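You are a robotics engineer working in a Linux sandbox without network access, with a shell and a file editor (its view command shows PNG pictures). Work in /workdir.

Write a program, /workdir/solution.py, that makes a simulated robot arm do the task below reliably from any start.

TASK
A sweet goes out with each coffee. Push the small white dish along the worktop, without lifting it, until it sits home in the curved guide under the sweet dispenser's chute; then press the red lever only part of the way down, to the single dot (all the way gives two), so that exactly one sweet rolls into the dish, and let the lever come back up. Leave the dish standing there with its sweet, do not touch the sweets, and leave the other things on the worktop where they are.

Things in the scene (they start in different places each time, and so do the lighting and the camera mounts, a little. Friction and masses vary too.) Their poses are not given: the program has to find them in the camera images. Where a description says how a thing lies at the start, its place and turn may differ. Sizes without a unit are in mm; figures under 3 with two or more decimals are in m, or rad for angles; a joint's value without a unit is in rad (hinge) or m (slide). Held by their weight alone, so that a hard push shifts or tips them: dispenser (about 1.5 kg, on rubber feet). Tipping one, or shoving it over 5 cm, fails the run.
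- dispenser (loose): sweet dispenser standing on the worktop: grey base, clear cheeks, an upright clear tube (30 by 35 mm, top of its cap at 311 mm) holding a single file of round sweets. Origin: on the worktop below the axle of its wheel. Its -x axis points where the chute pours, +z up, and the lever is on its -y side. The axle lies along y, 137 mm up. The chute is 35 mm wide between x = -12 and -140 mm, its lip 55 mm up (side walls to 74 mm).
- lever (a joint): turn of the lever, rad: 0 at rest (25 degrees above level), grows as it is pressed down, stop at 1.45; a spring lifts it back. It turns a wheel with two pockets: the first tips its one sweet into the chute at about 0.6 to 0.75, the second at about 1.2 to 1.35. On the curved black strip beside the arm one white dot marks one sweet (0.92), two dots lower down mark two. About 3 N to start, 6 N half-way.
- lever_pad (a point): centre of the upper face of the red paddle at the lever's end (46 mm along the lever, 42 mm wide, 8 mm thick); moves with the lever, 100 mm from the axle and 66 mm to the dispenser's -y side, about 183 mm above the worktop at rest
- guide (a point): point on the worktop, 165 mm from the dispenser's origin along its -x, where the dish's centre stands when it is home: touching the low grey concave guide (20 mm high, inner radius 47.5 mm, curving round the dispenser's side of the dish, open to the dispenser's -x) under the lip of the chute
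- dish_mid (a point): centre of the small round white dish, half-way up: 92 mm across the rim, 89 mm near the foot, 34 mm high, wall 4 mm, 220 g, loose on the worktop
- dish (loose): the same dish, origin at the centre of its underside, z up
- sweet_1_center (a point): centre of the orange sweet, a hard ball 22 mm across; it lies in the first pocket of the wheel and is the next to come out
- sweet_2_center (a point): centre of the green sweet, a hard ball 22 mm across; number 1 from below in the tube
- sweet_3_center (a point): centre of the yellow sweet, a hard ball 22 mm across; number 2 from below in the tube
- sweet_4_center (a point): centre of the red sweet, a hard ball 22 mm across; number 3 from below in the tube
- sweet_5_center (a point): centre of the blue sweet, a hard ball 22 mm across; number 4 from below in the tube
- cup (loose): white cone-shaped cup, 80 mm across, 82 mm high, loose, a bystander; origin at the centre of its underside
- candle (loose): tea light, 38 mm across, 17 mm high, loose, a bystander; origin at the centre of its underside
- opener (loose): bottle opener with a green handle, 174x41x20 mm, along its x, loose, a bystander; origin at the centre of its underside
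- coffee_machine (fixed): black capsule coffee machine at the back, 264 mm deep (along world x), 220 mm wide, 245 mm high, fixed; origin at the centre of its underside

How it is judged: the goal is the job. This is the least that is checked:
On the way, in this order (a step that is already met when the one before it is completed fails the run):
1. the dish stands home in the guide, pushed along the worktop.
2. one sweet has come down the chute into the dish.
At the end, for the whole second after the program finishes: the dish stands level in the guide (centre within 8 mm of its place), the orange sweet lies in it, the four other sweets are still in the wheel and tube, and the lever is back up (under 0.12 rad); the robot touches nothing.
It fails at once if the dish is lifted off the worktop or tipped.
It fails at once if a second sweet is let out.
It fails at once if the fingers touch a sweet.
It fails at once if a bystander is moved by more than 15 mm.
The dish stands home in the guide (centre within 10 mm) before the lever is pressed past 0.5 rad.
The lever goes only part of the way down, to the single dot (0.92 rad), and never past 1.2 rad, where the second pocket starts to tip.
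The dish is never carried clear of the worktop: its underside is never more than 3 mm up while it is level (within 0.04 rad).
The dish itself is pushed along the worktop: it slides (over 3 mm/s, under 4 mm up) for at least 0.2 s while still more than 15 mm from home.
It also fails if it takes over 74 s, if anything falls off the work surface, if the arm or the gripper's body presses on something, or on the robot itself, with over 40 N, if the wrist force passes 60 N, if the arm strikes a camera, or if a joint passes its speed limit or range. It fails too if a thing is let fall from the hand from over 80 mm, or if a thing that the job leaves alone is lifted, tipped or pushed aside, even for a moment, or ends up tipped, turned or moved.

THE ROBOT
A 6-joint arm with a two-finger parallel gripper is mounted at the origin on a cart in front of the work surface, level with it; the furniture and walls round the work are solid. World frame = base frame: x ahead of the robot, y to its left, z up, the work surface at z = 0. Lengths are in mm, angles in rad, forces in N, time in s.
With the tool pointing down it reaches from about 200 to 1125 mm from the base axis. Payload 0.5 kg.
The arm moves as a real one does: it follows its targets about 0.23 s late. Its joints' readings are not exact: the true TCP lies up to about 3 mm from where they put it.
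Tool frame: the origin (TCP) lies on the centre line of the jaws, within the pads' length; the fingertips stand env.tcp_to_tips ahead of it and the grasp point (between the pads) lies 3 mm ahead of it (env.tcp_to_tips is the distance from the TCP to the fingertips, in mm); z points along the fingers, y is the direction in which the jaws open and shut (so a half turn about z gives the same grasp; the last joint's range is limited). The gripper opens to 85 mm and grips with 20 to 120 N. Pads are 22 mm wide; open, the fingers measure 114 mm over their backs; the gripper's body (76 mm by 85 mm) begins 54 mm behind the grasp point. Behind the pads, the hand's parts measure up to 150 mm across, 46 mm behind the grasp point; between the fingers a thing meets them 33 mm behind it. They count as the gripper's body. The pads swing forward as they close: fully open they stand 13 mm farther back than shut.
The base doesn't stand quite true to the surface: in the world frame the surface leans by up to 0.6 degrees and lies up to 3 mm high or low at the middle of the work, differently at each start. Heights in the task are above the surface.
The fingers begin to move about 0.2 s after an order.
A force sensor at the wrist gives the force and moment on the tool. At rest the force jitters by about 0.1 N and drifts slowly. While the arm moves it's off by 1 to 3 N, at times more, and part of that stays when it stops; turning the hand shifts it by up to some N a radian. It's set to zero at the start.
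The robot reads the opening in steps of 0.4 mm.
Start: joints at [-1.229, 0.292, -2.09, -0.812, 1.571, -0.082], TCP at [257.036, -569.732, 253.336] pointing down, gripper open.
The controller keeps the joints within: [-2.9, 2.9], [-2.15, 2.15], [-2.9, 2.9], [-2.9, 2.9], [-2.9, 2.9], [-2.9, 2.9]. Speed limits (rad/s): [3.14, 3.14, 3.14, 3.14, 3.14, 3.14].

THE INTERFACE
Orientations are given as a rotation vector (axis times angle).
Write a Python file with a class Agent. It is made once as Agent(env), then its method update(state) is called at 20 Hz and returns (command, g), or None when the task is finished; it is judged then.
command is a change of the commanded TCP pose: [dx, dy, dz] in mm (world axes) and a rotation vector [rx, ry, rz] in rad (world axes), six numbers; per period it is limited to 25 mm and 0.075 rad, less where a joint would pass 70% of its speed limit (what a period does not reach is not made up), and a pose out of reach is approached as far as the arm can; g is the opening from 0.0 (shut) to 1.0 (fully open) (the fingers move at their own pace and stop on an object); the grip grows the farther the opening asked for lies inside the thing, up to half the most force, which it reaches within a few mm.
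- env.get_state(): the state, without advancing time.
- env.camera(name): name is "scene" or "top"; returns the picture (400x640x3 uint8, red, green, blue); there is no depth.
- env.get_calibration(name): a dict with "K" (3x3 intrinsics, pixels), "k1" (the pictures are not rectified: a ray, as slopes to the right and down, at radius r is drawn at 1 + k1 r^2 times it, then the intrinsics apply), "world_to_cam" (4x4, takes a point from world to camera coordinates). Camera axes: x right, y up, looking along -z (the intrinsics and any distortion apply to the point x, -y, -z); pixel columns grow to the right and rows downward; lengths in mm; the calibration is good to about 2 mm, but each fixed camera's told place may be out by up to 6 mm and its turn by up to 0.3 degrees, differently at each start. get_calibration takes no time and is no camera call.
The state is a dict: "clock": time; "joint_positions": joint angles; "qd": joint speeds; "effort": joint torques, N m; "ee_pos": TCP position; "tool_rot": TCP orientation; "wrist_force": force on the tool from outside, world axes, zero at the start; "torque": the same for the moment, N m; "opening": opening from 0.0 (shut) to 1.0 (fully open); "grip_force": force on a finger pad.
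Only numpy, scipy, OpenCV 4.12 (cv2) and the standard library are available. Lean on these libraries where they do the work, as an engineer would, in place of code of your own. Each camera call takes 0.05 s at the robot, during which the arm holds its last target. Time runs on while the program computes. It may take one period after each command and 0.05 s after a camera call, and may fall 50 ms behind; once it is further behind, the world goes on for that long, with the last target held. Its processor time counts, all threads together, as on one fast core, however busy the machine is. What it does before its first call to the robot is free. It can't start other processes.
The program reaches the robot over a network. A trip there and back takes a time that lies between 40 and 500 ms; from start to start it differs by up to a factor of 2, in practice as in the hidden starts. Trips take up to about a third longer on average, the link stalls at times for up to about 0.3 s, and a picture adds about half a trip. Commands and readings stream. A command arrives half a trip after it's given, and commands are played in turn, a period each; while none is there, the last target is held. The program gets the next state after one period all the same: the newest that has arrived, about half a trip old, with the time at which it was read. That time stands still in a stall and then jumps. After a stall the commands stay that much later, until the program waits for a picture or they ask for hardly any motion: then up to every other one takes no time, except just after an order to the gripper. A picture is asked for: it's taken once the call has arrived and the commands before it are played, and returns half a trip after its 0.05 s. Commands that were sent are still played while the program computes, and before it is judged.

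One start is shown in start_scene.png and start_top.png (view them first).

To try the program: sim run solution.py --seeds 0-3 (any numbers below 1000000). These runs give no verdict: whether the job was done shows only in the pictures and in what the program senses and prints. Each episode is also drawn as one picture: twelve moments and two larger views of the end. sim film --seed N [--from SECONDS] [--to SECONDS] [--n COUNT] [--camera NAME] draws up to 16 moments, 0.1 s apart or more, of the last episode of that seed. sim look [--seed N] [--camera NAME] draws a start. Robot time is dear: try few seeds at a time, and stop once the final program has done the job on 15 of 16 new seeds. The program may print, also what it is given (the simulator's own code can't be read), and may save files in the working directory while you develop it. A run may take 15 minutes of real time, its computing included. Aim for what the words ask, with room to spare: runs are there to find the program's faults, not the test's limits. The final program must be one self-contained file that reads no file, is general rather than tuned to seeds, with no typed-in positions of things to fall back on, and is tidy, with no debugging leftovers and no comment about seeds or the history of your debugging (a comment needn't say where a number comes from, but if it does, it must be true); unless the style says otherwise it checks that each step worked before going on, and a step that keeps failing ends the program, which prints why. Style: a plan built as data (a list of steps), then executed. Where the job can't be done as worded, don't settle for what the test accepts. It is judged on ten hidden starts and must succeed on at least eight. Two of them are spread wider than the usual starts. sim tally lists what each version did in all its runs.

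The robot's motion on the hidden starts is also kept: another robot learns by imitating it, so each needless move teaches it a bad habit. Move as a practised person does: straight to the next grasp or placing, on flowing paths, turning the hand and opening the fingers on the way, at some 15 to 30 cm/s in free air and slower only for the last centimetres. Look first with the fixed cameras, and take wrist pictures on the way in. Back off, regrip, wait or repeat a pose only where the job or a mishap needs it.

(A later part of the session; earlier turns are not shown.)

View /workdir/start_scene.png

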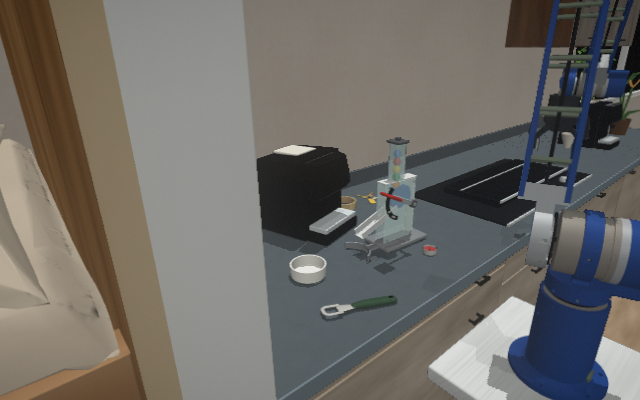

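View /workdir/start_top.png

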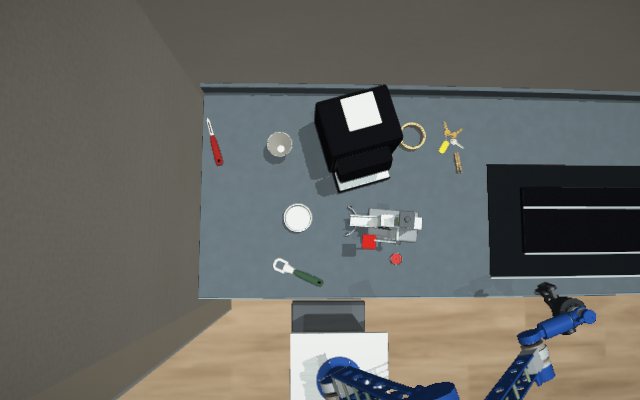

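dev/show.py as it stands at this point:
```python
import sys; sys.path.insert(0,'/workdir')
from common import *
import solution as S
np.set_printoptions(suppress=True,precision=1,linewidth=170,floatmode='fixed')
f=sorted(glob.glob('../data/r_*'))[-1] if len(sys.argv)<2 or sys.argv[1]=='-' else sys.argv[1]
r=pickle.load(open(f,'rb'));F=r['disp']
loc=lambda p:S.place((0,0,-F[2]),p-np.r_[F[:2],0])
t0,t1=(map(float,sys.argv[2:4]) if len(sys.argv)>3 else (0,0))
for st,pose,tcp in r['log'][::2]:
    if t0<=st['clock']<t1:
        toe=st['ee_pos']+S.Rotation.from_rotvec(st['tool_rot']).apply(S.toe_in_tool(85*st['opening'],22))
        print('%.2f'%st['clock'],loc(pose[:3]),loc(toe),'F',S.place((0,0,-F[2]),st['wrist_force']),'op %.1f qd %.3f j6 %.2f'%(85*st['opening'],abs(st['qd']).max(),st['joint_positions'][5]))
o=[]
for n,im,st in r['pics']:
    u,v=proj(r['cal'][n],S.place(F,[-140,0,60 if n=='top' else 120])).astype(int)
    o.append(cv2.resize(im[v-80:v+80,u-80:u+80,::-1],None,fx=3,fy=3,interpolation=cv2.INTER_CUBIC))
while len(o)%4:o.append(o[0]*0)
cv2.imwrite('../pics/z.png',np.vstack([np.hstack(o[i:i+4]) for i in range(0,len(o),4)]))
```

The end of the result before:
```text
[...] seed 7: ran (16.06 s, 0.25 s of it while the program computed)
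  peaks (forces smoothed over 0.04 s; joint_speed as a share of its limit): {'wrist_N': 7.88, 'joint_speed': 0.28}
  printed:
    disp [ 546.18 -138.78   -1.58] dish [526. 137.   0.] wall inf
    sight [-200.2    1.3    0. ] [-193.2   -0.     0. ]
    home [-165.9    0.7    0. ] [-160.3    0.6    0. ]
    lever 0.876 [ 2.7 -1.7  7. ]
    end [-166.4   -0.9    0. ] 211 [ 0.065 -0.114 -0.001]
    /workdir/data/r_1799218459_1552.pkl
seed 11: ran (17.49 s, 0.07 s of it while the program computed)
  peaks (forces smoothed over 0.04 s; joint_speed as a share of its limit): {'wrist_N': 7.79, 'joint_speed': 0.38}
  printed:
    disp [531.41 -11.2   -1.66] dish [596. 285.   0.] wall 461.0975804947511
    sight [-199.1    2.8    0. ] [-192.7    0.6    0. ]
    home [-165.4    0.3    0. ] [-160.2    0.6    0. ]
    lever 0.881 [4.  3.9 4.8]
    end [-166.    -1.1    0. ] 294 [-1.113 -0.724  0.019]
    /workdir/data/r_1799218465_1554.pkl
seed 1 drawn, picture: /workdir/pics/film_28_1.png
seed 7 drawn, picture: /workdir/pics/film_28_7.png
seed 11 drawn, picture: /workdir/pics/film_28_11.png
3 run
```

```bash
cd /workdir/dev; python3 show.py ../data/r_1799218465_1554.pkl 6 16
```

View /workdir/pics/z.png

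View /workdir/pics/film_28_1.png

```text
6.03 [-288.7   30.4   21.0] [-321.5   48.0   17.2] F [-0.2  0.1 -0.6] op 49.8 qd 0.150 j6 2.63
6.13 [-281.7   26.6   21.0] [-315.7   45.5   18.4] F [-0.5  0.1 -0.2] op 49.8 qd 0.168 j6 2.61
6.23 [-275.0   23.1   21.0] [-309.6   42.6   20.0] F [-0.1  0.6 -0.4] op 49.8 qd 0.195 j6 2.59
6.33 [-268.6   19.9   21.0] [-302.9   39.2   21.2] F [ 0.3  0.6 -0.9] op 49.8 qd 0.226 j6 2.57
6.43 [-262.5   16.9   21.0] [-295.9   35.3   21.8] F [-0.7  0.1 -0.6] op 49.8 qd 0.251 j6 2.55
6.53 [-256.8   14.2   21.0] [-288.8   31.4   22.1] F [-0.2 -0.3 -0.4] op 49.8 qd 0.269 j6 2.52
6.63 [-251.3   11.7   21.0] [-281.9   27.7   22.2] F [-1.1 -0.5 -0.4] op 49.8 qd 0.288 j6 2.49
6.73 [-246.5    9.6   21.0] [-275.3   24.2   22.3] F [-1.0  0.7 -0.4] op 49.8 qd 0.301 j6 2.46
6.83 [-242.1    7.8   21.0] [-268.9   20.9   22.3] F [-1.0  0.2 -0.4] op 49.8 qd 0.313 j6 2.43
6.93 [-238.3    6.3   21.0] [-262.8   17.9   22.3] F [-0.4  0.8 -0.1] op 49.8 qd 0.325 j6 2.40
7.03 [-235.0    4.9   21.0] [-257.0   15.1   22.3] F [-0.8  0.0  0.0] op 49.8 qd 0.334 j6 2.37
7.12 [-232.1    3.8   21.0] [-252.0   12.8   22.3] F [-0.6 -0.5 -0.1] op 49.8 qd 0.337 j6 2.34
7.23 [-229.5    2.8   21.0] [-246.7   10.4   22.3] F [-0.5 -0.0 -0.4] op 49.8 qd 0.326 j6 2.30
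7.33 [-227.4    2.0   21.0] [-242.3    8.6   22.4] F [-0.2 -0.1 -0.3] op 49.8 qd 0.308 j6 2.27
7.76 [-222.5    1.2   21.0] [-229.0    3.2   22.3] F [ 0.2 -0.2  0.6] op 49.8 qd 0.148 j6 2.16
7.86 [-217.7    0.6   21.0] [-227.7    2.6   22.3] F [-0.5  0.4 -0.1] op 49.8 qd 0.079 j6 2.15
7.96 [-213.4    0.1   21.0] [-226.2    2.4   22.3] F [-1.0 -0.2  0.0] op 49.8 qd 0.062 j6 2.14
8.06 [-209.9   -0.0   21.0] [-223.0    1.9   22.3] F [-0.5  0.1  0.6] op 49.8 qd 0.066 j6 2.14
8.16 [-207.3   -0.0   21.0] [-218.9    1.3   22.3] F [-0.4  0.7  0.5] op 49.8 qd 0.070 j6 2.13
8.26 [-205.2   -0.0   21.0] [-214.7    0.8   22.3] F [-0.0  0.0  0.7] op 49.8 qd 0.060 j6 2.12
8.36 [-203.4   -0.0   21.0] [-211.1    0.6   22.3] F [ 0.1 -0.1  0.4] op 49.8 qd 0.046 j6 2.12
8.46 [-201.8   -0.0   21.0] [-208.1    0.5   22.3] F [-0.4 -0.3  0.5] op 49.8 qd 0.041 j6 2.11
8.56 [-200.2   -0.0   21.0] [-205.7    0.4   22.2] F [-0.3 -0.4  0.4] op 49.8 qd 0.033 j6 2.11
8.66 [-198.7   -0.0   21.0] [-203.7    0.4   22.2] F [-0.8 -0.1  0.6] op 49.8 qd 0.027 j6 2.11
8.76 [-197.3   -0.0   21.0] [-201.9    0.4   22.2] F [-0.4 -0.4  0.4] op 49.8 qd 0.025 j6 2.11
8.87 [-195.9   -0.0   21.0] [-200.2    0.4   22.2] F [-0.4  0.0  0.9] op 49.8 qd 0.023 j6 2.10
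8.96 [-196.3   -0.0   21.0] [-198.8    0.3   22.2] F [-0.9 -0.5  0.8] op 49.8 qd 0.029 j6 2.10
9.22 [-199.2   -0.0   21.1] [-197.9    0.6   22.7] F [-6.2 -1.0  1.3] op 49.8 qd 0.006 j6 2.10
9.32 [-207.8   -0.0   22.7] [-197.9    0.6   22.7] F [-6.3 -1.0  1.3] op 49.8 qd 0.002 j6 2.10
9.43 [-217.3   -0.0   28.8] [-197.9    0.5   22.7] F [-6.4 -1.1  1.3] op 49.8 qd 0.001 j6 2.10
9.53 [-223.1   -0.0   39.8] [-198.0    0.2   22.6] F [-4.8  0.1  0.7] op 49.8 qd 0.088 j6 2.10
9.62 [-224.6   -0.1   56.8] [-200.0   -1.6   22.9] F [ 0.5 -0.4 -0.6] op 49.8 qd 0.211 j6 2.11
9.72 [-222.1   -2.6   78.0] [-206.8   -1.2   27.7] F [-0.1 -0.1 -0.2] op 49.8 qd 0.245 j6 2.12
9.82 [-216.7   -8.1  102.5] [-213.8   -0.3   36.6] F [ 0.2  0.1 -0.6] op 49.8 qd 0.304 j6 2.13
9.92 [-209.6  -15.2  127.8] [-218.4   -0.0   51.0] F [ 0.1 -0.8 -0.1] op 49.8 qd 0.317 j6 2.13
10.03 [-201.5  -23.4  153.3] [-219.2   -0.7   71.8] F [-0.6 -0.3 -0.7] op 47.9 qd 0.431 j6 2.13
10.12 [-192.5  -32.1  178.6] [-218.2   -2.2   95.4] F [-0.6  0.7  1.0] op 43.3 qd 0.512 j6 2.13
10.22 [-181.1  -40.8  202.6] [-214.6   -8.4  118.9] F [-0.2  0.3 -0.7] op 37.2 qd 0.552 j6 2.12
10.32 [-166.9  -48.7  222.7] [-209.3  -15.3  141.3] F [-0.1  0.9 -0.3] op 32.2 qd 0.590 j6 2.11
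10.43 [-152.0  -54.5  235.2] [-199.7  -24.6  170.3] F [-0.9 -0.3  1.0] op 22.6 qd 0.615 j6 2.10
10.53 [-136.6  -58.5  241.4] [-190.1  -32.2  192.5] F [-0.7  1.1  0.1] op 15.7 qd 0.601 j6 2.08
10.62 [-119.9  -61.0  242.0] [-178.7  -39.3  212.1] F [-0.0 -0.6  0.6] op 9.2 qd 0.532 j6 2.06
10.72 [-101.2  -63.2  237.9] [-163.7  -46.6  229.5] F [ 0.2 -0.5 -0.1] op 3.4 qd 0.409 j6 2.04
10.82 [-88.4 -64.7 230.1] [-148.8  -51.9  239.2] F [-0.8 -0.7  1.2] op 0.8 qd 0.288 j6 2.01
10.93 [-80.9 -65.6 219.4] [-131.2  -56.6  242.2] F [ 0.1 -0.4  0.8] op 0.0 qd 0.293 j6 1.99
11.03 [-78.1 -65.9 210.2] [-113.2  -59.8  239.9] F [0.4 0.1 0.3] op 0.0 qd 0.286 j6 1.96
11.12 [-77.4 -66.0 203.3] [-98.1 -62.4 234.1] F [ 0.5 -0.5 -0.3] op 0.0 qd 0.330 j6 1.93
11.22 [-77.4 -66.0 198.2] [-88.5 -63.7 229.4] F [ 0.8 -0.1  0.8] op 0.0 qd 0.340 j6 1.91
11.32 [-78.4 -66.0 193.1] [-81.9 -64.5 221.7] F [0.1 0.4 0.5] op 0.0 qd 0.287 j6 1.90
11.42 [-80.3 -66.0 187.7] [-79.1 -64.9 214.3] F [ 0.6 -0.9 -0.1] op 0.0 qd 0.233 j6 1.90
11.53 [-82.8 -66.0 181.5] [-77.8 -65.2 205.3] F [ 0.2 -0.0 -0.4] op 0.0 qd 0.184 j6 1.89
11.62 [-85.0 -66.0 174.5] [-77.7 -65.3 199.0] F [-0.1  0.2  0.4] op 0.0 qd 0.164 j6 1.89
11.72 [-86.8 -66.0 167.4] [-77.8 -65.0 193.1] F [0.5 0.2 0.6] op 0.0 qd 0.160 j6 1.89
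11.82 [-88.1 -66.0 160.1] [-78.8 -64.4 187.1] F [-0.4 -0.8  4.1] op 0.0 qd 0.172 j6 1.90
11.93 [-88.9 -66.0 152.8] [-81.3 -64.2 180.2] F [-1.7 -1.4  3.9] op 0.0 qd 0.189 j6 1.90
12.03 [-89.2 -66.0 145.4] [-83.7 -64.3 173.3] F [-2.2 -0.5  4.8] op 0.0 qd 0.196 j6 1.91
12.12 [-89.0 -66.0 138.0] [-85.7 -64.3 166.1] F [-2.0  0.7  4.8] op -0.0 qd 0.210 j6 1.91
12.22 [-88.3 -66.0 130.6] [-87.2 -64.4 158.7] F [-1.7  1.0  4.4] op -0.0 qd 0.218 j6 1.91
12.32 [-87.1 -66.0 123.3] [-88.2 -64.4 151.3] F [-2.5  1.7  4.0] op -0.0 qd 0.226 j6 1.91
12.42 [-85.4 -66.0 116.1] [-88.6 -64.5 144.5] F [-3.6  1.7  4.6] op -0.0 qd 0.232 j6 1.91
12.53 [-83.3 -66.0 109.0] [-88.6 -64.7 136.5] F [-2.8  2.2  4.5] op -0.0 qd 0.235 j6 1.91
12.62 [-80.9 -66.0 102.3] [-88.3 -64.8 129.3] F [-0.9  3.7  4.7] op -0.0 qd 0.243 j6 1.91
12.72 [-79.9 -66.0  99.5] [-87.4 -65.1 122.0] F [-0.9  4.1  4.6] op -0.0 qd 0.247 j6 1.91
12.82 [-79.9 -66.0  99.5] [-85.9 -65.3 115.3] F [-3.8  4.1  4.9] op -0.0 qd 0.237 j6 1.91
12.93 [-79.9 -66.0  99.5] [-83.7 -65.7 108.0] F [-3.8  3.5  4.0] op -0.0 qd 0.184 j6 1.90
13.03 [-79.9 -66.0  99.5] [-82.3 -65.9 103.8] F [-3.2  3.8  5.1] op 0.0 qd 0.101 j6 1.90
13.11 [-80.2 -66.0 100.2] [-81.7 -65.9 102.1] F [-3.5  3.6  5.6] op 0.0 qd 0.054 j6 1.90
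13.43 [-81.3 -66.0 103.5] [-81.1 -65.9 100.6] F [-4.4  3.4  4.8] op 0.0 qd 0.002 j6 1.90
13.53 [-82.4 -66.0 106.8] [-81.1 -65.9 100.6] F [-4.3  3.3  4.9] op 0.0 qd 0.001 j6 1.90
13.62 [-83.5 -66.0 110.3] [-81.1 -65.9 100.6] F [-4.2  3.2  4.9] op 0.0 qd 0.002 j6 1.90
13.72 [-84.5 -66.0 114.0] [-80.7 -66.9 100.1] F [-2.8  5.1  4.8] op 0.0 qd 0.094 j6 1.90
13.82 [-85.6 -66.0 117.9] [-80.2 -68.4 100.8] F [-3.4  4.1  4.6] op 0.0 qd 0.102 j6 1.90
13.93 [-86.6 -66.0 122.3] [-79.8 -69.8 102.9] F [-4.6  3.4  4.1] op 0.0 qd 0.127 j6 1.90
14.03 [-87.6 -66.0 127.5] [-80.2 -70.4 106.0] F [-5.5  2.3  4.0] op 0.0 qd 0.136 j6 1.90
14.12 [-88.4 -66.0 133.7] [-81.0 -70.6 108.9] F [-5.2  2.6  3.7] op 0.0 qd 0.134 j6 1.90
14.22 [-88.9 -66.0 140.7] [-81.9 -70.7 112.9] F [-5.0  1.9  3.5] op 0.0 qd 0.157 j6 1.91
14.32 [-88.9 -66.0 148.0] [-82.8 -70.9 117.9] F [-4.5  1.8  3.0] op 0.0 qd 0.179 j6 1.91
14.43 [-88.4 -66.0 155.4] [-83.7 -70.9 123.9] F [-4.2  0.2  3.1] op 0.0 qd 0.232 j6 1.91
14.53 [-87.4 -66.0 162.8] [-84.7 -70.6 131.9] F [-1.5 -1.9  4.0] op 0.0 qd 0.236 j6 1.91
14.62 [-85.9 -66.0 170.0] [-85.3 -70.2 140.6] F [ 0.1 -2.9  3.7] op -0.0 qd 0.221 j6 1.91
14.72 [-83.9 -66.0 177.5] [-85.5 -68.5 149.8] F [ 1.0 -2.8  3.2] op -0.0 qd 0.213 j6 1.91
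14.82 [-81.0 -66.0 185.5] [-85.8 -67.0 158.7] F [ 2.0 -1.6  2.7] op -0.0 qd 0.212 j6 1.91
14.93 [-78.6 -66.0 195.3] [-86.1 -66.2 167.0] F [ 2.8 -0.1  2.7] op -0.0 qd 0.201 j6 1.91
15.03 [-77.5 -66.0 207.5] [-85.5 -65.9 174.8] F [ 2.3 -0.1  1.6] op -0.0 qd 0.212 j6 1.91
15.11 [-77.4 -66.3 216.8] [-83.7 -65.9 181.4] F [2.5 0.3 1.4] op -0.0 qd 0.231 j6 1.90
15.11 [-77.8 -71.5 224.2] [-83.7 -65.9 181.4] F [2.5 0.3 1.4] op -0.0 qd 0.231 j6 1.90
15.32 [-79.0 -84.4 231.2] [-79.1 -65.8 202.0] F [ 0.2 -0.2 -0.1] op 0.0 qd 0.242 j6 1.89
15.43 [ -80.8 -104.0  237.2] [-78.1 -65.4 209.3] F [-0.1 -0.2  0.2] op 0.0 qd 0.165 j6 1.89
15.53 [ -82.6 -124.0  241.2] [-77.4 -66.4 214.4] F [-0.4  0.1 -0.1] op 0.0 qd 0.186 j6 1.89
15.62 [ -83.9 -138.4  243.5] [-76.4 -69.5 220.7] F [-0.4  0.7 -0.1] op 0.0 qd 0.216 j6 1.89
15.72 [ -84.7 -147.0  244.6] [-76.6 -74.8 229.8] F [0.5 1.7 1.4] op 0.0 qd 0.312 j6 1.90
15.82 [ -85.0 -150.0  245.0] [-77.9 -88.5 236.8] F [ 0.2 -0.0  0.5] op 0.0 qd 0.369 j6 1.91
```

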